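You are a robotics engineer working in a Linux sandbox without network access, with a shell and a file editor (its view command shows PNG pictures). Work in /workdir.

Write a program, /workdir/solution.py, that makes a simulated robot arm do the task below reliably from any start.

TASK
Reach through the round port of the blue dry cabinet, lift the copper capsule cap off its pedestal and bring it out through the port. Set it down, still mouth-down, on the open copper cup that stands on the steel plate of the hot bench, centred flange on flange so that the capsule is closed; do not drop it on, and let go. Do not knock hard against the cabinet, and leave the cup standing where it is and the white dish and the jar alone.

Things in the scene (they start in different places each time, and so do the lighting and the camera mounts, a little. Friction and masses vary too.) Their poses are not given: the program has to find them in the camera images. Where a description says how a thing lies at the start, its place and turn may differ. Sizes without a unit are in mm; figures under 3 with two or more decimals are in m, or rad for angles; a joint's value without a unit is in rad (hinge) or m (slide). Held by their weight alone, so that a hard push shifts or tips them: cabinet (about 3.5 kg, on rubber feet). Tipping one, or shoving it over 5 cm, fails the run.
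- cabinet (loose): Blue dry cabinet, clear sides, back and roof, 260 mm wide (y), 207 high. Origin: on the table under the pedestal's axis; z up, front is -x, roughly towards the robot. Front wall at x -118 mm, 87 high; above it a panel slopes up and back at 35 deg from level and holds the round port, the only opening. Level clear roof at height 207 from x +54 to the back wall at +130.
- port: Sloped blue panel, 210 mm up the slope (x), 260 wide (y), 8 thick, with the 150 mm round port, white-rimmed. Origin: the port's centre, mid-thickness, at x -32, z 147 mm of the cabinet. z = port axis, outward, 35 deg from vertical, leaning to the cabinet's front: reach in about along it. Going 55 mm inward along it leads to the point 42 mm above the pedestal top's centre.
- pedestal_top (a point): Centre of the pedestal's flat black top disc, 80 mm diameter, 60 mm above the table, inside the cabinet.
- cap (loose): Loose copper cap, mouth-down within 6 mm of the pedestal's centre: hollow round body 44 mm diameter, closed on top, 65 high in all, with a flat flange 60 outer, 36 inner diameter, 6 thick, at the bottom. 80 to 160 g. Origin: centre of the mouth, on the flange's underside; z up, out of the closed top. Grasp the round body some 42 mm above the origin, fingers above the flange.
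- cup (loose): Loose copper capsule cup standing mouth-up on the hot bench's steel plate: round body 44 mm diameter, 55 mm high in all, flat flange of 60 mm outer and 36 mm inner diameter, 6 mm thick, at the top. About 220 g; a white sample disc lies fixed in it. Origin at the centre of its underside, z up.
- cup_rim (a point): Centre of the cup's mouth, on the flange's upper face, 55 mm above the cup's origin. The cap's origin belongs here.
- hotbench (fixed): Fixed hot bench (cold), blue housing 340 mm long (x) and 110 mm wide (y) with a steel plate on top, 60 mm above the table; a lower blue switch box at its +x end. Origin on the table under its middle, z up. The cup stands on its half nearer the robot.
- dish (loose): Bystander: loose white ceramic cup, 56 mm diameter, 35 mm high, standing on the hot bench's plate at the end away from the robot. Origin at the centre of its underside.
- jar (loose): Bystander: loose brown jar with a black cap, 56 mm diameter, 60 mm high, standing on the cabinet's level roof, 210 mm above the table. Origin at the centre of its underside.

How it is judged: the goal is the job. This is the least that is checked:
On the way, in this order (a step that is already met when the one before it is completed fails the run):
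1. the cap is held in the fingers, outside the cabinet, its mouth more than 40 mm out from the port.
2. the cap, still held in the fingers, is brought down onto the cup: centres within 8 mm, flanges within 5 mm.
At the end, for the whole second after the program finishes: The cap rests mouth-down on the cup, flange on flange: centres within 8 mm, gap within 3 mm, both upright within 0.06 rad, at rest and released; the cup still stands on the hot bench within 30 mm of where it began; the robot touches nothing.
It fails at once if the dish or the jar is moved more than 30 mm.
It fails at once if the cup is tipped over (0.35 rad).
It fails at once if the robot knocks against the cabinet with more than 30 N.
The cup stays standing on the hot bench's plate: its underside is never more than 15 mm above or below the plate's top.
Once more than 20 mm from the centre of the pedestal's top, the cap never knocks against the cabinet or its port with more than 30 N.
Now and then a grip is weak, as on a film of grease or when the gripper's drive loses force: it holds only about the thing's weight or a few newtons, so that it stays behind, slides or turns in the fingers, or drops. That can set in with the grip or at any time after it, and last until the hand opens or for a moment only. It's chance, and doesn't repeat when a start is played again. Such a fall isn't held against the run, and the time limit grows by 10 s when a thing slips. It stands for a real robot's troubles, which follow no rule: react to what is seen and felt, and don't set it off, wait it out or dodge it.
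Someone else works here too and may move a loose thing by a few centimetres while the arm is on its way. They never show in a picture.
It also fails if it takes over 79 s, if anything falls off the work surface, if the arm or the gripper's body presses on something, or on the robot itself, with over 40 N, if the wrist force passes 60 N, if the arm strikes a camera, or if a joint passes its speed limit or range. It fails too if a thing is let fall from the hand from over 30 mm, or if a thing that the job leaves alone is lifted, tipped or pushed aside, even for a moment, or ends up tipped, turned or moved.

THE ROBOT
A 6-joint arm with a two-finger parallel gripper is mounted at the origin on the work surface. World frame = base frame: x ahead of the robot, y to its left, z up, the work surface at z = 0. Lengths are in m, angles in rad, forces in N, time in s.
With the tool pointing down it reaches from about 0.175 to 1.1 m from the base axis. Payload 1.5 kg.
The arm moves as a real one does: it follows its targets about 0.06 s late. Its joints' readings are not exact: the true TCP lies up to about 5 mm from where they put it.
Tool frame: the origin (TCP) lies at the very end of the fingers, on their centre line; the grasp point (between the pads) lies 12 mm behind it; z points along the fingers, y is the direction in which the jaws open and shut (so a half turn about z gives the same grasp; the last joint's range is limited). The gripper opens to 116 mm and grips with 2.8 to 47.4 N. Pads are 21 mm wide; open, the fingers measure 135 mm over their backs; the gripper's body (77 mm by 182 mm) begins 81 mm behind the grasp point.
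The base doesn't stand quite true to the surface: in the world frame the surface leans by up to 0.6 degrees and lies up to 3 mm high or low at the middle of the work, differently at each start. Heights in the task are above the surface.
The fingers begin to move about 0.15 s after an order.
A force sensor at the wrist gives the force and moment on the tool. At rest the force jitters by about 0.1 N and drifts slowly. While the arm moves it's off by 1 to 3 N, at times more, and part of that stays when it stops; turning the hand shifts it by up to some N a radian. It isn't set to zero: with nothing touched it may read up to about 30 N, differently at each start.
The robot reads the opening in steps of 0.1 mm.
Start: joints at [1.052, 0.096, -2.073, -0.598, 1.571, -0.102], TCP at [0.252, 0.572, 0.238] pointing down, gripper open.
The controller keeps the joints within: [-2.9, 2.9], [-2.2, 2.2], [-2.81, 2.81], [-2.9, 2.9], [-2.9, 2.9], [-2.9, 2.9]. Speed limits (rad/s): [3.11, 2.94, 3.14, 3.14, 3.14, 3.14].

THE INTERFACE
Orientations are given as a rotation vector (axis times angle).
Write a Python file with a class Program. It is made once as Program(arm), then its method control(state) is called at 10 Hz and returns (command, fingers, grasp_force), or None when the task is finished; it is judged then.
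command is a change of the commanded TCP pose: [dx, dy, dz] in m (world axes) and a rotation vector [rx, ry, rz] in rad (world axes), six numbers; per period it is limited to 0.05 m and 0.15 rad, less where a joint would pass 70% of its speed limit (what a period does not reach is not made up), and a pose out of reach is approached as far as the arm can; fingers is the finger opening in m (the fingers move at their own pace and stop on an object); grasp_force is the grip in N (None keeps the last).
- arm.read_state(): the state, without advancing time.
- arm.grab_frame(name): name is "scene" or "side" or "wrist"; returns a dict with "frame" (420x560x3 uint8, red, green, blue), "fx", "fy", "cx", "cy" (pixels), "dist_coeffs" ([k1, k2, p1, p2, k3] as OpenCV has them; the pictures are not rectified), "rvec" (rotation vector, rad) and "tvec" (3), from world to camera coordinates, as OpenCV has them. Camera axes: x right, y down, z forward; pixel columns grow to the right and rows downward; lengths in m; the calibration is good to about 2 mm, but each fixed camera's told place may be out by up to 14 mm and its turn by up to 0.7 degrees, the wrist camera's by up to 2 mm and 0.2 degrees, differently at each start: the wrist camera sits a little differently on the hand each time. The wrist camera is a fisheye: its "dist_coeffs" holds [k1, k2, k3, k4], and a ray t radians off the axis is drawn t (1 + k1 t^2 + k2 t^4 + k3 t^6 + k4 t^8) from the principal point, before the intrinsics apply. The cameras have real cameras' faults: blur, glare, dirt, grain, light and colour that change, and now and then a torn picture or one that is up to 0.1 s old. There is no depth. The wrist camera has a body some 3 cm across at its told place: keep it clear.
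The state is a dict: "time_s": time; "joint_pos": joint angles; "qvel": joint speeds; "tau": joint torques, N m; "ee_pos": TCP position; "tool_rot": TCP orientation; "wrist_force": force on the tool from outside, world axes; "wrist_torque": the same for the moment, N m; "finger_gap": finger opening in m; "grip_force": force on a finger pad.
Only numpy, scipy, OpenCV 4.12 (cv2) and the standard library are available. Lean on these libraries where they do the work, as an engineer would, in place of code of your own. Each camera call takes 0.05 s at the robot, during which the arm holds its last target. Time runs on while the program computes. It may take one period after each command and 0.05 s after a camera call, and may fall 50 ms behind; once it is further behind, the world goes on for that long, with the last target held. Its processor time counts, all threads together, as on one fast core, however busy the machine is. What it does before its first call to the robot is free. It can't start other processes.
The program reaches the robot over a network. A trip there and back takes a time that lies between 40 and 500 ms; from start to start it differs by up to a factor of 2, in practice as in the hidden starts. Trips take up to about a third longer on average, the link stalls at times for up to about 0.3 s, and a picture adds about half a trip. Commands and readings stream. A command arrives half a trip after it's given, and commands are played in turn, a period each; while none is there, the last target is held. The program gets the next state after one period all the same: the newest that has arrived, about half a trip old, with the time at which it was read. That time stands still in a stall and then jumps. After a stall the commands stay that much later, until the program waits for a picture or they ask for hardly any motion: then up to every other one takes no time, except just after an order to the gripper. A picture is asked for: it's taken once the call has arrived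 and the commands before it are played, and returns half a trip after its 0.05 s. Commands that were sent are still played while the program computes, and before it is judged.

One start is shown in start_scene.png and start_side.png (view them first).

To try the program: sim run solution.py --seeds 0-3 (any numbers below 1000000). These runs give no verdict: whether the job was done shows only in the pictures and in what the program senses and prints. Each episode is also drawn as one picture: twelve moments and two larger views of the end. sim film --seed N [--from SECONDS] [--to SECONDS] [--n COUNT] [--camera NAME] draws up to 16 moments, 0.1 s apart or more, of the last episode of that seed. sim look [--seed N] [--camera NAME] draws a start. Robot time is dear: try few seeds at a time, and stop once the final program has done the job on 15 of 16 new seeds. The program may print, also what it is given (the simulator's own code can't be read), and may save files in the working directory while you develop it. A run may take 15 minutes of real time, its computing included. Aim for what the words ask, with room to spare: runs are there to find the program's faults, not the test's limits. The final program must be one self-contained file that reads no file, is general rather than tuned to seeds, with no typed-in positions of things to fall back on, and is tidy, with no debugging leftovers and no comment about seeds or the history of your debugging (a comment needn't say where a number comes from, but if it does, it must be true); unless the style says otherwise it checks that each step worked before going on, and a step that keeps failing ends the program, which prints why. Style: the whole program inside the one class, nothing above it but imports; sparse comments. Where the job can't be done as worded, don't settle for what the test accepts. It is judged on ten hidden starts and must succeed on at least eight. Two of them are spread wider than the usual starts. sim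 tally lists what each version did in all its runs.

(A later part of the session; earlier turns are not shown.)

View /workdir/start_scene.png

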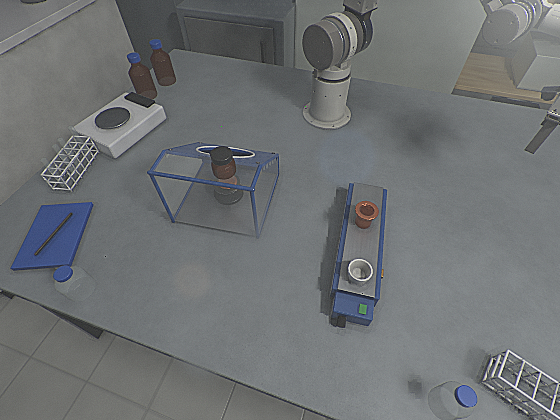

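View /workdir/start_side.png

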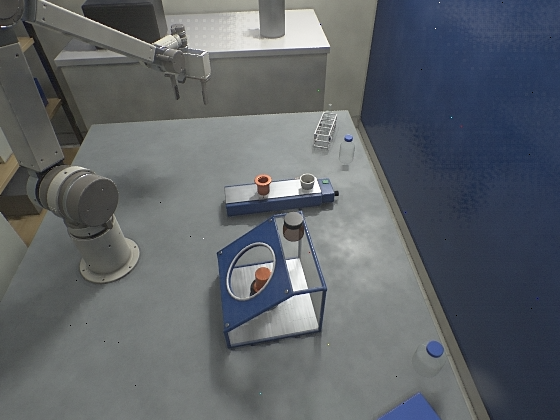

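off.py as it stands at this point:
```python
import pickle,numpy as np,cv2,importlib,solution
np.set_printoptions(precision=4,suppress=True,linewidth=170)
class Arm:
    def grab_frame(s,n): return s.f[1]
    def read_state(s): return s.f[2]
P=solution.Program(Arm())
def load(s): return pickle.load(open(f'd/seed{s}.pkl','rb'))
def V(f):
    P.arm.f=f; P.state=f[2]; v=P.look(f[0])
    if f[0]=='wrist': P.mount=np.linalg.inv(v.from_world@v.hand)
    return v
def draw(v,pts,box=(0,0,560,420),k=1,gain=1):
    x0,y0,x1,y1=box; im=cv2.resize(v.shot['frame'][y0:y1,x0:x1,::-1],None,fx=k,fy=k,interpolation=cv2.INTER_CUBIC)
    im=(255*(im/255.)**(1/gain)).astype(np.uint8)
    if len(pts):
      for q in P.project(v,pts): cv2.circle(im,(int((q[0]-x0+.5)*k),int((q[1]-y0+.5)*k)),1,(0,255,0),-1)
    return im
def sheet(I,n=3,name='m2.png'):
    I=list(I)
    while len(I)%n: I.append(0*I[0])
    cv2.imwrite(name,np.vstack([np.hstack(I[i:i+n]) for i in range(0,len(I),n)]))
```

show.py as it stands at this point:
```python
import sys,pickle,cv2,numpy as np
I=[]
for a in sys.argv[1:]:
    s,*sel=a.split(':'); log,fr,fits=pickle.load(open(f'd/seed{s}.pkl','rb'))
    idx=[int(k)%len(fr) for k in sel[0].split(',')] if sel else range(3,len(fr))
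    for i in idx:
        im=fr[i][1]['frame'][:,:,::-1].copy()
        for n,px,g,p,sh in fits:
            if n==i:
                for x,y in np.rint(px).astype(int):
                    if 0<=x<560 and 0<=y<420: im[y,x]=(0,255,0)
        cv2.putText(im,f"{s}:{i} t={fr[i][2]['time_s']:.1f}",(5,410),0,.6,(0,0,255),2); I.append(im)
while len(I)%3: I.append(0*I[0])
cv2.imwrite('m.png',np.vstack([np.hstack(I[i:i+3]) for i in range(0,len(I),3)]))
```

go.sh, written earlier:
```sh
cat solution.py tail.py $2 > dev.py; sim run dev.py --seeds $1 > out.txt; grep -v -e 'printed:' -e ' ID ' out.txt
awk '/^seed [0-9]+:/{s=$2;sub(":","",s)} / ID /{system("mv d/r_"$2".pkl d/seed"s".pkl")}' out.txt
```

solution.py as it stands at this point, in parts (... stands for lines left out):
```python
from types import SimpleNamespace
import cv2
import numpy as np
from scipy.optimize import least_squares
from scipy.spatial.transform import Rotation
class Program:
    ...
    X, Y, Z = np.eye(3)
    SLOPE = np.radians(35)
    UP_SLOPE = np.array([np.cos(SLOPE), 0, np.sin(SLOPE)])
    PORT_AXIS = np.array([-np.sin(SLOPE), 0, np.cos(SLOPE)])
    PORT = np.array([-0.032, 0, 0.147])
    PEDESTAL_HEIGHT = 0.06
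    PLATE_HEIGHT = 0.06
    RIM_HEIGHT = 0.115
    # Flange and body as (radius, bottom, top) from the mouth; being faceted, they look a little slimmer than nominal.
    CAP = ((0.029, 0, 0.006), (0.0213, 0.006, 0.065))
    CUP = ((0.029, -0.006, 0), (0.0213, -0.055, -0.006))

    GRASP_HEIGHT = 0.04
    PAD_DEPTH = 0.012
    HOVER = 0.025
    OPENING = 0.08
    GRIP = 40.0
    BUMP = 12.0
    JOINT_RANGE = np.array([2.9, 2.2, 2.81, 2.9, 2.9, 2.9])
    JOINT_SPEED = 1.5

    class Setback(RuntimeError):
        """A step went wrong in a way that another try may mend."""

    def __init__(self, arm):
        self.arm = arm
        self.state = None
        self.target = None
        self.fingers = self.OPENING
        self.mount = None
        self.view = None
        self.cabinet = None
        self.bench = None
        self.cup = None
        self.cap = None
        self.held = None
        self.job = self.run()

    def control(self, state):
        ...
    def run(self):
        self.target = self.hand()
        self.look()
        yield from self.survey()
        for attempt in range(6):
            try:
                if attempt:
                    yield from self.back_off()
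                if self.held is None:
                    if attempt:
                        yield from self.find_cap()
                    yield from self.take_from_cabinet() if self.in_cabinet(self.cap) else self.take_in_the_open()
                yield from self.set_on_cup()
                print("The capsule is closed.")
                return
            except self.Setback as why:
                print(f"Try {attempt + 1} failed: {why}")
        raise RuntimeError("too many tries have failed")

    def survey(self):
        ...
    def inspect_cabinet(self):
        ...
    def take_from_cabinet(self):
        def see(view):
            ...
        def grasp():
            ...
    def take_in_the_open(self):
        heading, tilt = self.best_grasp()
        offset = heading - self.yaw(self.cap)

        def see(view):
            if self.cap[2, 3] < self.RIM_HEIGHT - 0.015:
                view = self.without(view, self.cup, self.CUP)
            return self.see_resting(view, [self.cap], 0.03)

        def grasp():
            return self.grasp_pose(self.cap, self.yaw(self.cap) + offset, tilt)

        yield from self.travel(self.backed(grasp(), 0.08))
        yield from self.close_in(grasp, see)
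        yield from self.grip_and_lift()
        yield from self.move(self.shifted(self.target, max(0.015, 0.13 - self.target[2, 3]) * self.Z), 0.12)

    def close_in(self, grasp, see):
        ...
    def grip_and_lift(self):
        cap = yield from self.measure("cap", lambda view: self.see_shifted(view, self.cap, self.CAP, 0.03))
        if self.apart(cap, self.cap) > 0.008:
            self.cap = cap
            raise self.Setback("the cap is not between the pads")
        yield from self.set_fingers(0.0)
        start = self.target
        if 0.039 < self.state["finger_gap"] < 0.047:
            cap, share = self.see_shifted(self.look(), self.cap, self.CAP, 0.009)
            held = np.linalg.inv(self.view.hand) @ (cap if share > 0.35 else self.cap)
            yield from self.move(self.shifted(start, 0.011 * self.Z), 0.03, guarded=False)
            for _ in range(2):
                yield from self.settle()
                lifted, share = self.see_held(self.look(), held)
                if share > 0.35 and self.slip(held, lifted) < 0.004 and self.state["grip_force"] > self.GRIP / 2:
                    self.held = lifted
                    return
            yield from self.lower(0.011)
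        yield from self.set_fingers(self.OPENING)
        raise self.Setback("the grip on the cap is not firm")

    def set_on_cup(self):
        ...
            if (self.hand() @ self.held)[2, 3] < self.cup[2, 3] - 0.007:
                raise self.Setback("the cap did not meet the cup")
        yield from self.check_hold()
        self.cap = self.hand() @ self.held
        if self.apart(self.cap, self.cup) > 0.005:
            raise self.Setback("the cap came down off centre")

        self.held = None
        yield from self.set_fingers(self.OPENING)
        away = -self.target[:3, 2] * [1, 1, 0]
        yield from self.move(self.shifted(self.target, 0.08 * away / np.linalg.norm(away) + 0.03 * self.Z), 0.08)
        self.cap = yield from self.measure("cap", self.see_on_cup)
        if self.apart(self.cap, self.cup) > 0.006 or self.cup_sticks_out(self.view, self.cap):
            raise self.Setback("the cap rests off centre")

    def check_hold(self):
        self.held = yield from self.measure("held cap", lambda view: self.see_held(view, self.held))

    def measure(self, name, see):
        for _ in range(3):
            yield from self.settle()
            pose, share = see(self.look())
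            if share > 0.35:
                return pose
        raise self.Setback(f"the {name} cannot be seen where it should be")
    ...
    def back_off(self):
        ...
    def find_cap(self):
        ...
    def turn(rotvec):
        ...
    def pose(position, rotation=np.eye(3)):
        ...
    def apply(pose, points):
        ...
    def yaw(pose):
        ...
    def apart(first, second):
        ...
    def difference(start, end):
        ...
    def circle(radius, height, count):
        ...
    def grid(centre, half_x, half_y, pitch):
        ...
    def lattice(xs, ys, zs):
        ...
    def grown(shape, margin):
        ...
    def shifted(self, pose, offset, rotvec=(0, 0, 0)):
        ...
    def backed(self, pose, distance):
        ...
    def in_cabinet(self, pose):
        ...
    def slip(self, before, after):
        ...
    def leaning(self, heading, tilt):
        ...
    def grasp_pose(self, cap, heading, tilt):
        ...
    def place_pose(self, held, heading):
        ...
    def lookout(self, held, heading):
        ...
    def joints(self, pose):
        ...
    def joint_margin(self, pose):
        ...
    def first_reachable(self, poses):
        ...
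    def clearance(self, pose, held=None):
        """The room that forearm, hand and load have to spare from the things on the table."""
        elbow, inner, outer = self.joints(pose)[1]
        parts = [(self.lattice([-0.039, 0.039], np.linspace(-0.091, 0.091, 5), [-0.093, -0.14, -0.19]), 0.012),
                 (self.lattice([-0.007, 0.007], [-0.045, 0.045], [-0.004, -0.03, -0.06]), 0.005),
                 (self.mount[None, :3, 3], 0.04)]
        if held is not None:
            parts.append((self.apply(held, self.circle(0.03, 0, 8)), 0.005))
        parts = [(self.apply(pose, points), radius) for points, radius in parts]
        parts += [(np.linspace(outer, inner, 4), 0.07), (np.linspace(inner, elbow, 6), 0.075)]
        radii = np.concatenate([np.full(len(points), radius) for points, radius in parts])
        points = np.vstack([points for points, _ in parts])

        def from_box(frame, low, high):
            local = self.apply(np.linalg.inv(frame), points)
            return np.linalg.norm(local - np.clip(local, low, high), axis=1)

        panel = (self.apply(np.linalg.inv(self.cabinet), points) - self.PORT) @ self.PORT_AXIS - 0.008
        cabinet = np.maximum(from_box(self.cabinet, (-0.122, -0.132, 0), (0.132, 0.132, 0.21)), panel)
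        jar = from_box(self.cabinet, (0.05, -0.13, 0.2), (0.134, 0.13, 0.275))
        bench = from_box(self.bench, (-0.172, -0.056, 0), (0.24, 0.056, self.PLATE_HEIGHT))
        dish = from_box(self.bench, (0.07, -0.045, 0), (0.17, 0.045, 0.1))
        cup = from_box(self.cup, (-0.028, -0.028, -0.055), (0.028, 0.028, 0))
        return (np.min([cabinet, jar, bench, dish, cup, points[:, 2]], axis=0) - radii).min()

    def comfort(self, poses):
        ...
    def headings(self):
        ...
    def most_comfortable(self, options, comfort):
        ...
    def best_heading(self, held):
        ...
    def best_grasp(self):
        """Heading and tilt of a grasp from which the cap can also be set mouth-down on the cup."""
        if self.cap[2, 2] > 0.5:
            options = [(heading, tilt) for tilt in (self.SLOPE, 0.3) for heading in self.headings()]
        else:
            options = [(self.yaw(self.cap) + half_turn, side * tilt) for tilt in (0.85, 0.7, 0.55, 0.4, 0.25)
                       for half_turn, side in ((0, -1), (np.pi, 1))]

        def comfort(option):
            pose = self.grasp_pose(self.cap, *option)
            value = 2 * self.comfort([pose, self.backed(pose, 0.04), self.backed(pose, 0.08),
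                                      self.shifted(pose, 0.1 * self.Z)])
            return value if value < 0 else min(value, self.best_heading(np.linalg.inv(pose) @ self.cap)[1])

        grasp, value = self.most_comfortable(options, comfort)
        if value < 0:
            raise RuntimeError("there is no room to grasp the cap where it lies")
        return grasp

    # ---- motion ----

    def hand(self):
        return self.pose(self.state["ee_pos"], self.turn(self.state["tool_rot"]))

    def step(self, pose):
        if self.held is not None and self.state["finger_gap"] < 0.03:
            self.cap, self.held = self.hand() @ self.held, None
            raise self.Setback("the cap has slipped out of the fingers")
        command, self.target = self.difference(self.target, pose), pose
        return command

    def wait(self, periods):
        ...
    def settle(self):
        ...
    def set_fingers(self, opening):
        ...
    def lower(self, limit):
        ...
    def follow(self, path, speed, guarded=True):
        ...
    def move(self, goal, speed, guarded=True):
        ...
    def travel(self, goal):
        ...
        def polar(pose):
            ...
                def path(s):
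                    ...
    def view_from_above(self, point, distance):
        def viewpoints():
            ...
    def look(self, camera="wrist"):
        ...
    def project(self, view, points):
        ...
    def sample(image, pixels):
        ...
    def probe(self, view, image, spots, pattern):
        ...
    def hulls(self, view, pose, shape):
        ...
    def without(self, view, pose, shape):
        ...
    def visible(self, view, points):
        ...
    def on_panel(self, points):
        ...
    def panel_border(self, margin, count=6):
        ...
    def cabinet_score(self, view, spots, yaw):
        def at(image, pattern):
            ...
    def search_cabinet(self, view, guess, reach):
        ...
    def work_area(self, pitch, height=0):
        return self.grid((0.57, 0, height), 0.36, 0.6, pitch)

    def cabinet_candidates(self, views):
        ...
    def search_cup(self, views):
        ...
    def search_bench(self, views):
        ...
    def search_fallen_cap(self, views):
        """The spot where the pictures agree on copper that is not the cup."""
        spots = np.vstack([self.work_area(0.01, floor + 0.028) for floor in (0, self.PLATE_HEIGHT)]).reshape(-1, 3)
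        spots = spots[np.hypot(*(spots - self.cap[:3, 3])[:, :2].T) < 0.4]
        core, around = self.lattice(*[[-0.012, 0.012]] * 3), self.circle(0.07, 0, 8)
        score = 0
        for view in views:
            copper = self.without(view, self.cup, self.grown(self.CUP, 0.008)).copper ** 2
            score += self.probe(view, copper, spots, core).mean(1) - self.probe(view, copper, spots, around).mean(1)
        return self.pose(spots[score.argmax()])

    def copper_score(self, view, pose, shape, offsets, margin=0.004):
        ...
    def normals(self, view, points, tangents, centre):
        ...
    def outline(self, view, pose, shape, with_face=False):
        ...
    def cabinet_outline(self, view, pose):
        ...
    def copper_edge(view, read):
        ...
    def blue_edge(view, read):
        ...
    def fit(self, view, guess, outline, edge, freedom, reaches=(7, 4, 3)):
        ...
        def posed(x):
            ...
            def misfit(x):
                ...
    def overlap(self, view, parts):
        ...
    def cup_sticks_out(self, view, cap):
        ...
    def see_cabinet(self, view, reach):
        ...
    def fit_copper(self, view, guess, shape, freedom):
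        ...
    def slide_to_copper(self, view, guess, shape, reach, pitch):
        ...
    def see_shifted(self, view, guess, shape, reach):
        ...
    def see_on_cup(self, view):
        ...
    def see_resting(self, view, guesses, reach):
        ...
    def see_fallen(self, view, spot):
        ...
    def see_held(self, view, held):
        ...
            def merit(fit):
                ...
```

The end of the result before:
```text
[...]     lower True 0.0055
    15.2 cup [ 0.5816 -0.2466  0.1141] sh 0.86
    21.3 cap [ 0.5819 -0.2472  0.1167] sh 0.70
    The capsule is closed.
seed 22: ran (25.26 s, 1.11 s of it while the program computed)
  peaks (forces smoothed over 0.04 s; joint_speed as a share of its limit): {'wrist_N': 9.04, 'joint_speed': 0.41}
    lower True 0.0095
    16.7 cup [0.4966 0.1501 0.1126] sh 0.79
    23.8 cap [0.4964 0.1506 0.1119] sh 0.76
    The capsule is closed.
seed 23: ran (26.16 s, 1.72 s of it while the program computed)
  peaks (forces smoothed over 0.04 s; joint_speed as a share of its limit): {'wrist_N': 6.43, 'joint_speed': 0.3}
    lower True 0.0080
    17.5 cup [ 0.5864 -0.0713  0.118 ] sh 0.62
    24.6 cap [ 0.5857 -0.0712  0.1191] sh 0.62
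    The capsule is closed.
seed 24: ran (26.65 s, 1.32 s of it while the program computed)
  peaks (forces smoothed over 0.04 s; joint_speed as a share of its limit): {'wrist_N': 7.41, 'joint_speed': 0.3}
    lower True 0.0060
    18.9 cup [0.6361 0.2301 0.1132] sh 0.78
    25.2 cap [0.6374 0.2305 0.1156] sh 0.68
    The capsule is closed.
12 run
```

```bash
cd /workdir; python3 - <<'E'
from off import *
for s in range(25):
    log=load(s)[0]; F=[st['grip_force'] for st,t,f in log if f==0 and st['finger_gap']<.045][3:]; print(s,round(min(F),1),end='; ')
E
cat > inj.py <<'E'

_Q = Program
class Program(_Q):
    _k=None; _done=False; _ph=''; _n=0
    def follow(s,path,speed,guarded=True):
        if s.fingers==0: s._ph={.03:'lift',.12:'exit',.25:'carry',.08:'over',.025:'down'}.get(speed,''); s._n=0
        yield from super().follow(path,speed,guarded)
    def control(s,st):
        if not s._log: s._m=MODES[int(abs(st['wrist_force'][0])*1000)%len(MODES)]; print('MODE',s._m)
        r=super().control(st); s._n+=1
        if r is None: return r
        if not s._done and s._ph==s._m[0] and s._n>=s._m[1]: s._done=True; s._k=4; print('INJECT',st['time_s'],st['ee_pos'])
        if s._k: s._k-=1; return r[0],.048,r[2]
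        return r
E
cat inj.py > i.py; echo "MODES=[('lift',3),('carry',9),('carry',12),('carry',17),('down',4),('over',1)]" >> i.py; bash go.sh 13-20 i.py | grep -v -e ' cab ' -e drawn | awk '/^seed/{p=0} /INJECT/{p=1} p||/^seed|peaks|MODE/' | cut -c1-110
```

```text
0 40.0; 1 0.2; 2 39.9; 3 39.9; 4 39.9; 5 39.9; 6 40.0; 7 39.9; 8 40.0; 9 40.0; 10 40.0; 11 39.9; 12 40.0; 13 40.0; 14 40.0; 15 40.0; 16 40.0; 17 40.0; 18 40.0; 19 39.9; 20 40.0; 21 39.9; 22 40.0; 23 40.0; 24 39.8; seed 13: ran (23.98 s, 1.93 s of it while the program computed)
  peaks (forces smoothed over 0.04 s; joint_speed as a share of its limit): {'wrist_N': 2.27, 'joint_speed': 0
    MODE ('carry', 9)
    INJECT 14.9833 [0.4847 0.0535 0.1998]
    WEAK 15.4 0.0 0.0471
    WEAK 15.5 0.0 0.0478
    WEAK 15.6 0.0 0.0480
    WEAK 15.7 0.0 0.0480
    WEAK 15.8 0.0 0.0426
    16.2 held [-0.0214  0.0053  0.0121] tilt 0.425 sh 0.47 gap 0.0005 F 0.0 [-1.8357 22.9835  4.3385]
    Try 1 failed: the cap has slipped out of the fingers
    20.0 cap [0.4902 0.2443 0.1077] sh 0.29
    20.0 cup [0.5013 0.2429 0.1171] sh 0.73
    20.0 cup [0.5013 0.2429 0.1171] sh 0.73
    spot [0.31  0.03  0.028]
    22.3 resting [0.3129 0.003  0.025 ] [-0.0267  0.9906 -0.1344] sh 0.69
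    Stopped: there is no room to grasp the cap where it lies
seed 14: ran (24.8 s, 1.71 s of it while the program computed)
  peaks (forces smoothed over 0.04 s; joint_speed as a share of its limit): {'wrist_N': 2.21, 'joint_speed': 0
    MODE ('carry', 12)
    INJECT 16.05 [ 0.6235 -0.0197  0.2651]
    WEAK 16.4 0.0 0.0448
    WEAK 16.6 0.0 0.0476
    WEAK 16.6 0.0 0.0480
    WEAK 16.8 0.0 0.0480
    WEAK 16.9 0.0 0.0459
    WEAK 16.9 0.0 0.0348
    Try 1 failed: the cap has slipped out of the fingers
    20.9 cap [0.6346 0.2983 0.1253] sh 0.30
    20.9 cup [0.6368 0.2953 0.1133] sh 0.75
    20.9 cup [0.6368 0.2953 0.1133] sh 0.75
    spot [0.67  0.2   0.028]
    23.1 resting [0.6632 0.2118 0.0247] [ 0.7109 -0.6903 -0.1344] sh 0.85
    Stopped: there is no room to grasp the cap where it lies
seed 15: ran (26.13 s, 1.7 s of it while the program computed)
  peaks (forces smoothed over 0.04 s; joint_speed as a share of its limit): {'wrist_N': 9.06, 'joint_speed': 0
    MODE ('down', 4)
    INJECT 17.2417 [ 0.4445 -0.1893  0.1617]
    17.9 held [-0.0093 -0.0025 -0.0004] tilt 0.018 sh 0.82 gap 0.0480 F 0.0 [-1.6661 -2.9102  5.8356]
    WEAK 17.6 0.0 0.0469
    WEAK 18.4 0.0 0.0480
    WEAK 18.4 0.0 0.0480
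    WEAK 18.6 0.0 0.0478
    19.6 held [-0.0111 -0.0015  0.0022] tilt 0.019 sh 0.87 gap 0.0430 F 40.0 [-1.6189 -2.8025  4.4974]
    lower True 0.0100
    22.5 held [-0.0106 -0.0015  0.0009] tilt 0.019 sh 0.76 gap 0.0430 F 40.0 [-3.1469 -1.9811 14.7179]
    24.7 cap [ 0.4388 -0.1935  0.1102] sh 0.76
    24.7 cup [ 0.4372 -0.1931  0.1183] sh 0.56
    The capsule is closed.
seed 16: ran (24.72 s, 1.89 s of it while the program computed)
  peaks (forces smoothed over 0.04 s; joint_speed as a share of its limit): {'wrist_N': 2.2, 'joint_speed': 0.
    MODE ('carry', 12)
    INJECT 16.4 [ 0.5015 -0.0342  0.226 ]
    WEAK 16.5 20.4 0.0428
    WEAK 16.6 20.4 0.0428
    WEAK 16.7 20.4 0.0428
    WEAK 16.8 0.0 0.0454
    WEAK 16.9 0.0 0.0476
    WEAK 17.0 0.0 0.0480
    WEAK 17.1 0.0 0.0480
    WEAK 17.2 0.0 0.0451
    WEAK 17.3 0.0 0.0338
    Try 1 failed: the cap has slipped out of the fingers
    21.1 cap [0.46   0.2692 0.1152] sh 0.33
    21.1 cup [0.4475 0.2649 0.1169] sh 0.80
    21.1 cup [0.4475 0.2649 0.1169] sh 0.80
    spot [0.4   0.15  0.028]
    23.1 resting [0.4156 0.1627 0.0298] [-0.9907 -0.0232 -0.1344] sh 0.81
    Stopped: there is no room to grasp the cap where it lies
seed 17: ran (37.6 s, 1.97 s of it while the program computed)
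  peaks (forces smoothed over 0.04 s; joint_speed as a share of its limit): {'wrist_N': 20.58, 'joint_speed': 
    MODE ('lift', 3)
    INJECT 10.9417 [0.5175 0.1451 0.0945]
    11.8 held [-0.0006  0.0012  0.0028] tilt -0.004 sh 0.84 gap 0.0433 F 40.0 [14.5393  0.4846 -1.7287]
    12.5 held [ 0.0033  0.0009 -0.0084] tilt -0.085 sh 0.68 gap 0.0432 F 40.0 [12.6899  1.0115  8.5315]
    lower True 0.0010
    Try 1 failed: the grip on the cap is not firm
    17.2 cap [0.5197 0.1439 0.0611] sh 0.74
    19.4 cap [0.5192 0.1445 0.0635] sh 0.78
    20.7 cap [0.5197 0.1447 0.0631] sh 0.89
    22.6 cap [0.5197 0.1448 0.0638] sh 0.83
    23.7 cap [0.5197 0.1448 0.0639] sh 0.85
    24.8 held [-0.0002  0.0003 -0.0122] tilt 0.002 sh 0.82 gap 0.0438 F 40.0 [14.5468  0.4835 -3.6593]
    28.8 held [-0.0002  0.0005 -0.0117] tilt 0.002 sh 0.73 gap 0.0438 F 40.0 [12.8378  1.9699 -3.9575]
    29.3 cup [ 0.4923 -0.1034  0.115 ] sh 0.77
    31.4 held [-0.0001  0.0005 -0.0126] tilt 0.002 sh 0.62 gap 0.0438 F 40.0 [12.9179  1.7412 -3.8959]
    lower True 0.0075
    33.7 held [ 0.0001  0.0006 -0.0129] tilt 0.002 sh 0.64 gap 0.0438 F 40.0 [10.8448  2.4831  7.537 ]
    36.1 cap [ 0.4924 -0.104   0.1168] sh 0.64
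    36.1 cup [ 0.4917 -0.1038  0.1187] sh 0.62
    The capsule is closed.
seed 18: ran (28.6 s, 2.15 s of it while the program computed)
  peaks (forces smoothed over 0.04 s; joint_speed as a share of its limit): {'wrist_N': 4.74, 'joint_speed': 0
    MODE ('down', 4)
    INJECT 18.9833 [0.5413 0.313  0.1633]
    19.7 held [-0.0052  0.0007 -0.0057] tilt 0.012 sh 0.82 gap 0.0480 F 0.0 [ 0.0116 -7.2984  1.2777]
    WEAK 19.4 0.0 0.0471
    WEAK 20.1 0.0 0.0480
    WEAK 20.2 0.0 0.0480
    WEAK 20.3 0.0 0.0480
    21.3 held [-0.0087  0.0009 -0.0027] tilt 0.012 sh 0.81 gap 0.0435 F 40.0 [ 0.0736 -7.1511  0.3135]
    23.0 held [-0.0089  0.0008 -0.0024] tilt 0.012 sh 0.83 gap 0.0435 F 40.0 [ 0.0351 -7.215   0.3878]
    lower True 0.0055
    24.8 held [-0.0086  0.0009 -0.0032] tilt 0.012 sh 0.63 gap 0.0435 F 40.0 [-0.9152 -7.7757  6.0257]
    27.1 cap [0.5343 0.3133 0.116 ] sh 0.65
    27.1 cup [0.5332 0.3134 0.1152] sh 0.56
    The capsule is closed.
seed 19: ran (24.55 s, 2.17 s of it while the program computed)
  peaks (forces smoothed over 0.04 s; joint_speed as a share of its limit): {'wrist_N': 2.19, 'joint_speed': 0
    MODE ('carry', 12)
    INJECT 15.8417 [ 0.5658 -0.0235  0.1964]
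    WEAK 16.2 0.0 0.0468
    WEAK 16.4 0.0 0.0478
    WEAK 16.4 0.0 0.0480
    WEAK 16.5 0.0 0.0480
    WEAK 16.6 0.0 0.0426
    WEAK 16.7 0.0 0.0307
    Try 1 failed: the cap has slipped out of the fingers
    20.3 cap [0.5235 0.159  0.117 ] sh 0.41
    20.3 cup [0.543  0.1532 0.1143] sh 0.82
    20.3 cup [0.543  0.1532 0.1143] sh 0.82
    spot [ 0.38  -0.05   0.028]
    22.8 resting [ 0.3997 -0.0783  0.0262] [-0.5801  0.8034 -0.1344] sh 0.81
    Stopped: there is no room to grasp the cap where it lies
seed 20: ran (60.33 s, 6.97 s of it while the program computed)
  peaks (forces smoothed over 0.04 s; joint_speed as a share of its limit): {'wrist_N': 2.32, 'joint_speed': 0
    MODE ('carry', 9)
    INJECT 14.875 [ 0.4768 -0.1098  0.2809]
    WEAK 15.3 0.0 0.0469
    WEAK 15.4 0.0 0.0478
    WEAK 15.5 0.0 0.0480
    WEAK 15.6 0.0 0.0480
    WEAK 15.7 0.0 0.0426
    Try 1 failed: the cap has slipped out of the fingers
    19.8 cap [0.5862 0.2559 0.1162] sh 0.31
    19.8 cup [0.5908 0.2587 0.1113] sh 0.97
    19.8 cup [0.5908 0.2587 0.1113] sh 0.97
    spot [0.23  0.05  0.088]
    22.6 resting [0.1428 0.0299 0.0299] [ 0.9102 -0.3917 -0.1344] sh 0.28
    23.3 resting [0.1432 0.0311 0.0295] [ 0.9011 -0.4122 -0.1344] sh 0.23
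    24.0 resting [0.1426 0.0293 0.0295] [ 0.8927 -0.4302 -0.1344] sh 0.30
    Try 2 failed: the fallen cap cannot be seen where it should be
    28.5 cap [0.5911 0.2583 0.1081] sh 0.41
    28.5 cup [0.5904 0.2591 0.1119] sh 0.79
    28.5 cup [0.5905 0.2591 0.112 ] sh 0.79
    spot [0.23  0.05  0.088]
    31.3 resting [0.1431 0.03   0.0296] [ 0.9162 -0.3775 -0.1344] sh 0.27
    31.8 resting [0.1434 0.0301 0.0298] [ 0.9033 -0.4075 -0.1344] sh 0.25
    32.5 resting [0.1428 0.0292 0.0295] [ 0.8966 -0.4219 -0.1344] sh 0.26
    Try 3 failed: the fallen cap cannot be seen where it should be
    36.9 cap [0.5908 0.2585 0.1087] sh 0.43
    36.9 cup [0.59   0.2589 0.1123] sh 0.78
    36.9 cup [0.59   0.2589 0.1123] sh 0.78
    spot [0.23  0.05  0.088]
    39.9 resting [0.1428 0.0305 0.0294] [ 0.9133 -0.3846 -0.1344] sh 0.21
    40.6 resting [0.1432 0.0314 0.0294] [ 0.9    -0.4146 -0.1344] sh 0.23
    41.2 resting [0.1429 0.0294 0.0296] [ 0.9021 -0.41   -0.1344] sh 0.29
    Try 4 failed: the fallen cap cannot be seen where it should be
    45.7 cap [0.5905 0.2584 0.1084] sh 0.41
    45.7 cup [0.5899 0.259  0.1124] sh 0.77
    45.7 cup [0.5899 0.259  0.1124] sh 0.77
    spot [0.23  0.05  0.088]
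    48.7 resting [0.1427 0.0299 0.0294] [ 0.899  -0.4169 -0.1344] sh 0.26
    49.3 resting [0.1434 0.0315 0.0297] [ 0.9054 -0.4027 -0.1344] sh 0.21
    49.9 resting [0.1427 0.0297 0.0295] [ 0.9003 -0.4141 -0.1344] sh 0.28
    Try 5 failed: the fallen cap cannot be seen where it should be
    54.3 cap [0.5904 0.2582 0.1092] sh 0.41
    54.3 cup [0.59   0.259  0.1122] sh 0.78
    54.3 cup [0.59   0.259  0.1121] sh 0.77
    spot [0.23  0.05  0.088]
    57.3 resting [0.1427 0.0292 0.0292] [ 0.8974 -0.4203 -0.1344] sh 0.27
    58.0 resting [0.1433 0.0297 0.0297] [ 0.9082 -0.3963 -0.1344] sh 0.30
    58.6 resting [0.1433 0.0312 0.0297] [ 0.8964 -0.4224 -0.1344] sh 0.21
    Try 6 failed: the fallen cap cannot be seen where it should be
    Stopped: too many tries have failed
8 run
```

```bash
cd /workdir; mkdir -p keep; for s in 13 14 16 19 20; do cp d/seed$s.pkl d/seed10$s.pkl; done; python3 show.py 13:-1 14:-1 16:-1 19:-1 20:-1,-5; python3 - <<'E'
from off import *
for st,t,f in load(16)[0]:
    if 15.5<st['time_s']<17.4: print(st['time_s'],st['grip_force'],st['finger_gap'],st['wrist_force'])
E
```

View /workdir/m.png

```text
15.5917 20.381682860461297 0.042769999999999996 [3.1751 0.9477 2.5184]
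15.6917 20.381761334829207 0.042769999999999996 [2.4538 0.3413 2.7662]
15.8 20.381568986085767 0.042769999999999996 [3.0711 1.0032 2.5197]
15.9 20.38140069013025 0.042769999999999996 [3.9106 1.1494 3.2335]
16.0 20.381586190706003 0.042769999999999996 [3.0438 0.3203 2.8166]
16.1 20.38176046913577 0.042769999999999996 [4.3857 0.8542 2.7375]
16.2 20.381627464266785 0.042769999999999996 [2.2812 1.0031 3.4439]
16.2917 20.381666290813882 0.042769999999999996 [1.7241 1.296  2.3503]
16.4 20.381652144169493 0.042769999999999996 [3.6518 2.4103 4.0102]
16.5 20.381944261353055 0.042769999999999996 [3.5083 1.4474 2.971 ]
16.6 20.38206635566894 0.042769999999999996 [2.8011 1.3816 3.6693]
16.7 20.381863315196824 0.042769999999999996 [3.617  0.1136 2.7026]
16.8 0.0 0.045369999999999994 [3.4782 0.3602 3.419 ]
16.8917 0.0 0.04758 [ 2.9734 -0.5692  3.1368]
17.0 0.0 0.04797 [2.7993 1.7482 3.6878]
17.1 0.0 0.04797 [3.3034 0.2862 4.5576]
17.2 0.0 0.04511 [2.8889 2.0066 4.512 ]
17.3 0.0 0.0338 [3.0281 1.3385 3.6336]
```

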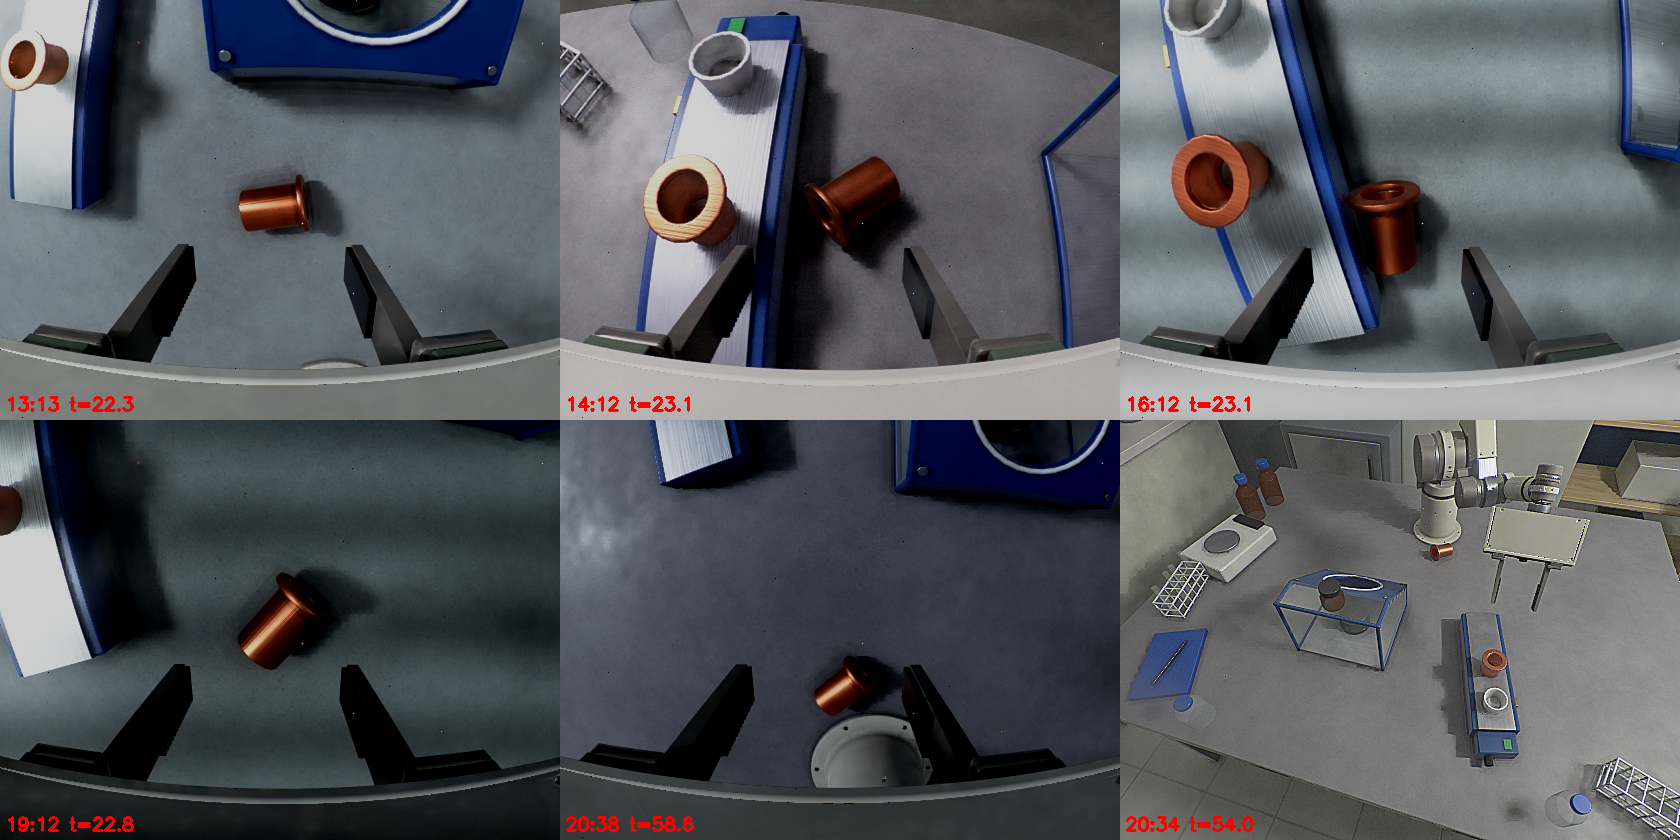

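```bash
cd /workdir; cat > t4.py <<'E'
from off import *
print([(round(st['time_s'],1),round(st['grip_force'])) for st,t,f in load(1016)[0] if f==0][:45])
def setup(s):
    log,fr,fits=load(s); V(fr[0]); F={}
    for n,_,g,p,sh in fits: F.setdefault(n,[]).append((p,sh))
    n=len(fr)-1; P.cabinet=F[3][0][0]; P.cup=F[n-1][-1][0]; vs=[V(f) for f in fr[n-3:n]]; P.bench=P.search_bench(vs+vs[2:]); P.cap=max(F[n],key=lambda f:f[1])[0]
if __name__=='__main__':
  for s in (1013,1014,1016,1019):
    setup(s); print(s,P.cap[:3,3])
    for h,sd in ((0,-1),(np.pi,1)):
        for t in (.85,.55,.4,.25,.1,0):
            p=P.grasp_pose(P.cap,P.yaw(P.cap)+h,sd*t); print(' %5.2f'%(sd*t),P.joints(p)[0].round(2),'%.2f %.2f cl %.3f %.3f'%(P.joint_margin(p),P.joint_margin(P.backed(p,.08)),P.clearance(p),P.clearance(P.backed(p,.04))),np.round(P.best_heading(np.linalg.inv(p)@P.cap),2))
E
python3 t4.py
```

```text
[(11.4, 0), (11.9, 0), (12.0, 0), (12.1, 0), (12.2, 0), (12.3, 0), (12.4, 0), (12.5, 40), (12.6, 40), (13.1, 20), (13.2, 20), (13.3, 20), (13.4, 20), (13.5, 20), (13.6, 20), (13.7, 20), (14.1, 20), (14.2, 20), (14.3, 20), (14.4, 20), (14.5, 20), (14.6, 20), (14.7, 20), (14.8, 20), (14.9, 20), (15.0, 20), (15.1, 20), (15.2, 20), (15.3, 20), (15.4, 20), (15.5, 20), (15.6, 20), (15.7, 20), (15.8, 20), (15.9, 20), (16.0, 20), (16.1, 20), (16.2, 20), (16.3, 20), (16.4, 20), (16.5, 20), (16.6, 20), (16.7, 20), (16.8, 0), (16.9, 0)]
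1013 [0.3129 0.003  0.025 ]
 -0.85 [-0.58  0.22 -2.74 -0.81  2.24  0.76] 0.07 0.16 cl 0.004 0.011 [-2.92 -8.51]
 -0.55 [-0.44  0.2  -2.82 -1.18  2.06  1.04] -0.01 0.04 cl 0.004 0.019 [-2.92 -7.37]
 -0.40 [-0.35  0.22 -2.84 -1.33  1.94  1.16] -0.03 -0.00 cl 0.005 0.027 [-3.12 -6.68]
 -0.25 [-0.25  0.24 -2.85 -1.44  1.81  1.28] -0.04 -0.03 cl 0.005 0.038 [-3.12 -5.89]
 -0.10 [-0.14  0.26 -2.85 -1.52  1.67  1.4 ] -0.04 -0.03 cl 0.006 0.046 [ 2.88 -4.73]
  0.00 [-0.07  0.27 -2.84 -1.54  1.57  1.47] -0.03 -0.03 cl 0.007 0.047 [ 2.68 -3.74]
  0.85 [-0.58  0.22 -2.74 -0.81  2.24 -2.38] 0.07 0.16 cl 0.004 0.011 [ 0.08 -8.53]
  0.55 [-0.44  0.2  -2.82 -1.18  2.06 -2.1 ] -0.01 0.04 cl 0.004 0.019 [ -0.92 -10.46]
  0.40 [-0.35  0.22 -2.84 -1.33  1.94 -1.98] -0.03 -0.00 cl 0.005 0.027 [ -0.92 -10.78]
  0.25 [-0.25  0.24 -2.85 -1.44  1.81 -1.86] -0.04 -0.03 cl 0.005 0.038 [ -0.12 -11.98]
  0.10 [-0.14  0.26 -2.85 -1.52  1.67 -1.74] -0.04 -0.03 cl 0.006 0.046 [ -0.12 -13.08]
  0.00 [-0.07  0.27 -2.84 -1.54  1.57 -1.67] -0.03 -0.03 cl 0.007 0.047 [ -0.92 -14.18]
1014 [0.6632 0.2118 0.0247]
 -0.85 [ 0.39  0.9  -2.   -1.76  0.81 -2.15] 0.47 0.45 cl -0.027 -0.012 [-2.82 -5.98]
 -0.55 [ 0.32  0.75 -2.03 -1.49  1.09 -2.12] 0.64 0.63 cl -0.016 -0.012 [ 3.18 -4.94]
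 -0.40 [ 0.28  0.7  -2.02 -1.36  1.23 -2.13] 0.69 0.69 cl -0.007 -0.010 [ 2.98 -4.31]
 -0.25 [ 0.24  0.67 -2.   -1.23  1.36 -2.15] 0.73 0.73 cl -0.008 0.005 [ 2.98 -3.45]
 -0.10 [ 0.2   0.65 -1.97 -1.1   1.49 -2.18] 0.72 0.73 cl -0.012 0.023 [ 2.58 -2.76]
  0.00 [ 0.17  0.64 -1.94 -1.01  1.57 -2.2 ] 0.70 0.70 cl -0.012 0.026 [-1.82 -2.76]
  0.85 [ 0.39  0.9  -2.   -1.76  0.81  0.99] 0.47 0.45 cl -0.012 -0.012 [ 0.18 -5.96]
  0.55 [ 0.32  0.75 -2.03 -1.49  1.09  1.02] 0.64 0.63 cl -0.012 -0.012 [-0.82 -8.4 ]
  0.40 [ 0.28  0.7  -2.02 -1.36  1.23  1.01] 0.69 0.69 cl -0.003 -0.010 [ -0.62 -10.71]
  0.25 [ 0.24  0.67 -2.   -1.23  1.36  0.99] 0.73 0.73 cl -0.008 0.005 [ -0.42 -11.94]
  0.10 [ 0.2   0.65 -1.97 -1.1   1.49  0.97] 0.75 0.75 cl -0.012 0.023 [ -0.22 -13.05]
  0.00 [ 0.17  0.64 -1.94 -1.01  1.57  0.94] 0.75 0.75 cl -0.012 0.026 [ -0.82 -13.26]
1016 [0.4156 0.1627 0.0298]
 -0.85 [ 0.18  0.42 -2.16 -0.16  1.69  0.1 ] 0.65 0.74 cl -0.012 -0.009 [-2.68 -8.95]
 -0.55 [ 0.2   0.29 -2.35 -0.52  1.66  0.15] 0.46 0.58 cl -0.012 -0.012 [-2.88 -7.76]
 -0.40 [ 0.21  0.25 -2.44 -0.73  1.64  0.17] 0.37 0.46 cl -0.012 -0.006 [-2.88 -7.13]
 -0.25 [ 0.22  0.24 -2.52 -0.95  1.62  0.19] 0.29 0.35 cl -0.012 -0.005 [-3.08 -6.28]
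 -0.10 [ 0.24  0.26 -2.6  -1.19  1.59  0.21] 0.21 0.24 cl -0.005 -0.005 [ 2.92 -5.15]
  0.00 [ 0.25  0.3  -2.65 -1.38  1.57  0.23] 0.16 0.17 cl -0.005 -0.005 [ 2.92 -4.16]
  0.85 [ 0.18  0.42 -2.16 -0.16  1.69 -3.04] -0.14 -0.15 cl -0.012 -0.009 [ 0.12 -8.94]
  0.55 [ 0.2   0.29 -2.35 -0.52  1.66 -2.99] -0.09 -0.10 cl -0.012 -0.012 [ -0.88 -11.17]
  0.40 [ 0.21  0.25 -2.44 -0.73  1.64 -2.97] -0.07 -0.08 cl -0.012 -0.006 [ -0.68 -10.82]
  0.25 [ 0.22  0.24 -2.52 -0.95  1.62 -2.95] -0.05 -0.06 cl -0.012 -0.005 [ -0.08 -11.98]
  0.10 [ 0.24  0.26 -2.6  -1.19  1.59 -2.93] -0.03 -0.03 cl -0.005 -0.005 [ -0.08 -13.09]
  0.00 [ 0.25  0.3  -2.65 -1.38  1.57 -2.92] -0.02 -0.02 cl -0.005 -0.005 [ -0.68 -15.97]
1019 [ 0.3997 -0.0783  0.0262]
 -0.85 [-0.5   0.35 -2.31 -0.29  1.9   0.31] 0.50 0.63 cl 0.005 0.003 [-3.03 -8.41]
 -0.55 [-0.45  0.24 -2.48 -0.65  1.82  0.43] 0.33 0.43 cl 0.005 0.039 [-3.03 -7.29]
 -0.40 [-0.41  0.21 -2.55 -0.84  1.77  0.5 ] 0.26 0.34 cl 0.006 0.043 [-3.23 -6.58]
 -0.25 [-0.37  0.21 -2.62 -1.05  1.7   0.56] 0.19 0.24 cl 0.006 0.045 [ 2.77 -5.75]
 -0.10 [-0.33  0.25 -2.68 -1.27  1.63  0.62] 0.13 0.16 cl 0.007 0.047 [ 2.77 -4.65]
  0.00 [-0.29  0.3  -2.71 -1.43  1.57  0.65] 0.10 0.10 cl 0.008 0.048 [ 2.57 -3.6 ]
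  0.85 [-0.5   0.35 -2.31 -0.29  1.9  -2.83] 0.07 0.03 cl 0.005 0.010 [-0.03 -8.4 ]
  0.55 [-0.45  0.24 -2.48 -0.65  1.82 -2.71] 0.19 0.16 cl 0.005 0.039 [ -1.03 -10.48]
  0.40 [-0.41  0.21 -2.55 -0.84  1.77 -2.65] 0.25 0.22 cl 0.006 0.043 [ -1.03 -10.79]
  0.25 [-0.37  0.21 -2.62 -1.05  1.7  -2.58] 0.19 0.24 cl 0.006 0.045 [ -1.03 -11.94]
  0.10 [-0.33  0.25 -2.68 -1.27  1.63 -2.53] 0.13 0.16 cl 0.007 0.047 [ -0.23 -13.09]
  0.00 [-0.29  0.3  -2.71 -1.43  1.57 -2.49] 0.10 0.10 cl 0.008 0.048 [ -1.03 -13.43]
```

```bash
cd /workdir; python3 - <<'E'
s=open('solution.py').read()
s=s.replace("((0, -1), (np.pi, 1))","((0, 1), (np.pi, -1))")
s=s.replace("self.grid((0.57, 0, height), 0.36, 0.6, pitch)","self.grid((0.57, 0, height), 0.36, 0.6, pitch)")
s=s.replace('''        spots = np.vstack([self.work_area(0.01, floor + 0.028) for floor in (0, self.PLATE_HEIGHT)]).reshape(-1, 3)
        spots = spots[np.hypot(*(spots - self.cap[:3, 3])[:, :2].T) < 0.4]
''','''        span = np.arange(-45, 46) * 0.01
        spots = self.lattice(span, span, 0.028 + np.array([0, self.PLATE_HEIGHT]))
        spots = spots[np.hypot(*spots[:, :2].T) < 0.45] + self.cap[:3, 3] * [1, 1, 0]
''')
s=s.replace("        for attempt in range(6):\n","        for self.attempt in range(6):\n").replace("if attempt:","if self.attempt:").replace("{attempt + 1}","{self.attempt + 1}").replace("        self.held = None\n        self.job","        self.held = None\n        self.attempt = 0\n        self.job")
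s=s.replace('''self.state["grip_force"] > self.GRIP / 2:''','''self.state["grip_force"] > firm:''').replace("        start = self.target\n        if 0.039","        start, firm = self.target, self.GRIP * (0.75 if self.attempt < 2 else 0.25)\n        if 0.039")
s=s.replace("        yield from self.travel(self.backed(grasp(), 0.08))","        self.fingers = self.NARROW_OPENING\n        yield from self.travel(self.backed(grasp(), 0.08))").replace("    OPENING = 0.08\n","    OPENING = 0.08\n    NARROW_OPENING = 0.066\n").replace("[-0.045, 0.045], [-0.004","[-0.038, 0.038], [-0.004")
s=s.replace("lambda view: self.see_held(view, self.held))\n","lambda view: self.see_held(view, self.held))\n")
s=s.replace('''        self.held = yield from self.measure("held cap", lambda view: self.see_held(view, self.held))
''','''        held = yield from self.measure("held cap", lambda view: self.see_held(view, self.held))
        self.feel_hold()
        self.held = held

    def feel_hold(self):
        if self.held is not None and self.state["finger_gap"] < 0.03:
            self.cap, self.held = self.hand() @ self.held, None
            raise self.Setback("the cap has slipped out of the fingers")
''').replace('''    def step(self, pose):
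        if self.held is not None and self.state["finger_gap"] < 0.03:
            self.cap, self.held = self.hand() @ self.held, None
            raise self.Setback("the cap has slipped out of the fingers")
''','''    def step(self, pose):
        self.feel_hold()
''')
open('solution.py','w').write(s)
E
sed -i 's/((0,-1),(np.pi,1))/((0,1),(np.pi,-1))/; s/^print(\[(round.*//' t4.py; python3 t4.py
```

```text
1013 [0.3129 0.003  0.025 ]
  0.85 [ 0.44  0.35 -2.68 -1.03  0.81  2.16] 0.13 0.22 cl 0.004 0.030 [-0.12  1.  ]
  0.55 [ 0.3   0.32 -2.77 -1.35  1.04  1.89] 0.04 0.09 cl 0.004 0.038 [0.28 0.99]
  0.40 [ 0.21  0.31 -2.8  -1.46  1.18  1.77] 0.01 0.04 cl 0.005 0.041 [0.48 1.  ]
  0.25 [ 0.11  0.3  -2.82 -1.52  1.32  1.66] -0.01 0.00 cl 0.005 0.044 [1.28 1.  ]
  0.10 [ 0.    0.28 -2.84 -1.55  1.47  1.55] -0.03 -0.02 cl 0.006 0.046 [ 2.48 -2.17]
  0.00 [-0.07  0.27 -2.84 -1.54  1.57  1.47] -0.03 -0.03 cl 0.007 0.047 [ 2.68 -3.74]
 -0.85 [ 0.44  0.35 -2.68 -1.03  0.81 -0.99] 0.13 0.22 cl -0.004 0.011 [-0.12  0.99]
 -0.55 [ 0.3   0.32 -2.77 -1.35  1.04 -1.25] 0.04 0.09 cl 0.004 0.038 [-0.12  1.  ]
 -0.40 [ 0.21  0.31 -2.8  -1.46  1.18 -1.37] 0.01 0.04 cl 0.005 0.041 [-1.12  0.99]
 -0.25 [ 0.11  0.3  -2.82 -1.52  1.32 -1.48] -0.01 0.00 cl 0.005 0.044 [ 1.28 -0.18]
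 -0.10 [ 0.    0.28 -2.84 -1.55  1.47 -1.59] -0.03 -0.02 cl 0.006 0.046 [ -0.92 -19.21]
  0.00 [-0.07  0.27 -2.84 -1.54  1.57 -1.67] -0.03 -0.03 cl 0.007 0.047 [ -0.92 -14.18]
1014 [0.6632 0.2118 0.0247]
  0.85 [ 0.    0.78 -1.57 -0.09  2.12 -2.57] 0.33 0.28 cl -0.007 -0.024 [0.18 1.  ]
  0.55 [ 0.05  0.69 -1.73 -0.45  1.96 -2.4 ] 0.50 0.46 cl 0.004 0.010 [-0.42  1.  ]
  0.40 [ 0.08  0.66 -1.8  -0.62  1.87 -2.34] 0.56 0.53 cl 0.004 0.032 [-0.42  0.89]
  0.25 [ 0.11  0.64 -1.86 -0.77  1.76 -2.28] 0.62 0.60 cl -0.004 0.036 [1.58 0.93]
  0.10 [ 0.15  0.64 -1.91 -0.92  1.65 -2.23] 0.67 0.66 cl -0.008 0.032 [-1.62 -2.76]
  0.00 [ 0.17  0.64 -1.94 -1.01  1.57 -2.2 ] 0.70 0.70 cl -0.012 0.028 [-1.82 -2.76]
 -0.85 [ 0.    0.78 -1.57 -0.09  2.12  0.57] 0.60 0.62 cl -0.007 -0.024 [0.18 1.  ]
 -0.55 [ 0.05  0.69 -1.73 -0.45  1.96  0.74] 0.67 0.68 cl 0.004 0.010 [-0.22  1.  ]
 -0.40 [ 0.08  0.66 -1.8  -0.62  1.87  0.81] 0.71 0.71 cl 0.004 0.032 [-1.22  1.  ]
 -0.25 [ 0.11  0.64 -1.86 -0.77  1.76  0.86] 0.73 0.73 cl -0.004 0.036 [ 1.38 -0.13]
 -0.10 [ 0.15  0.64 -1.91 -0.92  1.65  0.91] 0.75 0.75 cl -0.008 0.032 [-0.02 -6.17]
  0.00 [ 0.17  0.64 -1.94 -1.01  1.57  0.94] 0.75 0.75 cl -0.012 0.028 [ -0.82 -13.26]
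1016 [0.4156 0.1627 0.0298]
  0.85 [ 0.41  1.26 -2.58 -3.08  1.29  0.26] -0.18 -0.28 cl -0.022 -0.005 [-0.08  1.  ]
  0.55 [ 0.34  0.92 -2.7  -2.58  1.41  0.27] 0.11 -0.05 cl -0.005 -0.005 [-0.48  1.  ]
  0.40 [ 0.31  0.71 -2.72 -2.25  1.46  0.27] 0.09 -0.04 cl -0.005 -0.005 [-0.48  1.  ]
  0.25 [ 0.29  0.52 -2.72 -1.91  1.51  0.25] 0.09 0.02 cl -0.005 -0.005 [1.52 0.99]
  0.10 [ 0.26  0.37 -2.68 -1.58  1.55  0.24] 0.13 0.10 cl -0.005 -0.005 [ 2.72 -2.56]
  0.00 [ 0.25  0.3  -2.65 -1.38  1.57  0.23] 0.16 0.17 cl -0.005 -0.005 [ 2.92 -4.16]
 -0.85 [ 0.41  1.26 -2.58 -3.08  1.29 -2.88] -0.18 -0.28 cl -0.022 -0.005 [-0.28  1.  ]
 -0.55 [ 0.34  0.92 -2.7  -2.58  1.41 -2.87] 0.03 -0.05 cl -0.005 -0.005 [-0.08  0.98]
 -0.40 [ 0.31  0.71 -2.72 -2.25  1.46 -2.87] 0.03 -0.04 cl -0.005 -0.005 [-1.08  0.92]
 -0.25 [ 0.29  0.52 -2.72 -1.91  1.51 -2.89] 0.01 0.02 cl -0.005 -0.005 [ 1.32 -0.33]
 -0.10 [ 0.26  0.37 -2.68 -1.58  1.55 -2.9 ] -0.00 0.00 cl -0.005 -0.005 [ -2.48 -19.84]
  0.00 [ 0.25  0.3  -2.65 -1.38  1.57 -2.92] -0.02 -0.02 cl -0.005 -0.005 [ -0.68 -15.97]
1019 [ 0.3997 -0.0783  0.0262]
  0.85 [ 0.11  1.13 -2.64 -2.71  0.86  0.86] 0.17 0.01 cl 0.005 0.007 [-0.23  1.  ]
  0.55 [-0.04  0.83 -2.74 -2.35  1.15  0.82] 0.07 -0.05 cl 0.005 0.033 [-0.43  1.  ]
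  0.40 [-0.12  0.66 -2.76 -2.12  1.28  0.79] 0.05 -0.04 cl 0.006 0.043 [-0.63  1.  ]
  0.25 [-0.19  0.49 -2.75 -1.86  1.4   0.74] 0.06 -0.00 cl 0.006 0.045 [1.57 1.  ]
  0.10 [-0.25  0.36 -2.73 -1.6   1.51  0.69] 0.08 0.06 cl 0.007 0.047 [ 2.37 -1.96]
  0.00 [-0.29  0.3  -2.71 -1.43  1.57  0.65] 0.10 0.10 cl 0.008 0.048 [ 2.57 -3.6 ]
 -0.85 [ 0.11  1.13 -2.64 -2.71  0.86 -2.29] 0.17 0.01 cl 0.005 0.007 [-0.23  0.96]
 -0.55 [-0.04  0.83 -2.74 -2.35  1.15 -2.32] 0.07 -0.05 cl 0.005 0.033 [-0.43  1.  ]
 -0.40 [-0.12  0.66 -2.76 -2.12  1.28 -2.35] 0.05 -0.04 cl 0.006 0.043 [-1.43  0.72]
 -0.25 [-0.19  0.49 -2.75 -1.86  1.4  -2.4 ] 0.06 -0.00 cl 0.006 0.045 [-0.63 -0.02]
 -0.10 [-0.25  0.36 -2.73 -1.6   1.51 -2.45] 0.08 0.06 cl 0.007 0.047 [ -2.83 -19.41]
  0.00 [-0.29  0.3  -2.71 -1.43  1.57 -2.49] 0.10 0.10 cl 0.008 0.048 [ -1.03 -13.43]
```

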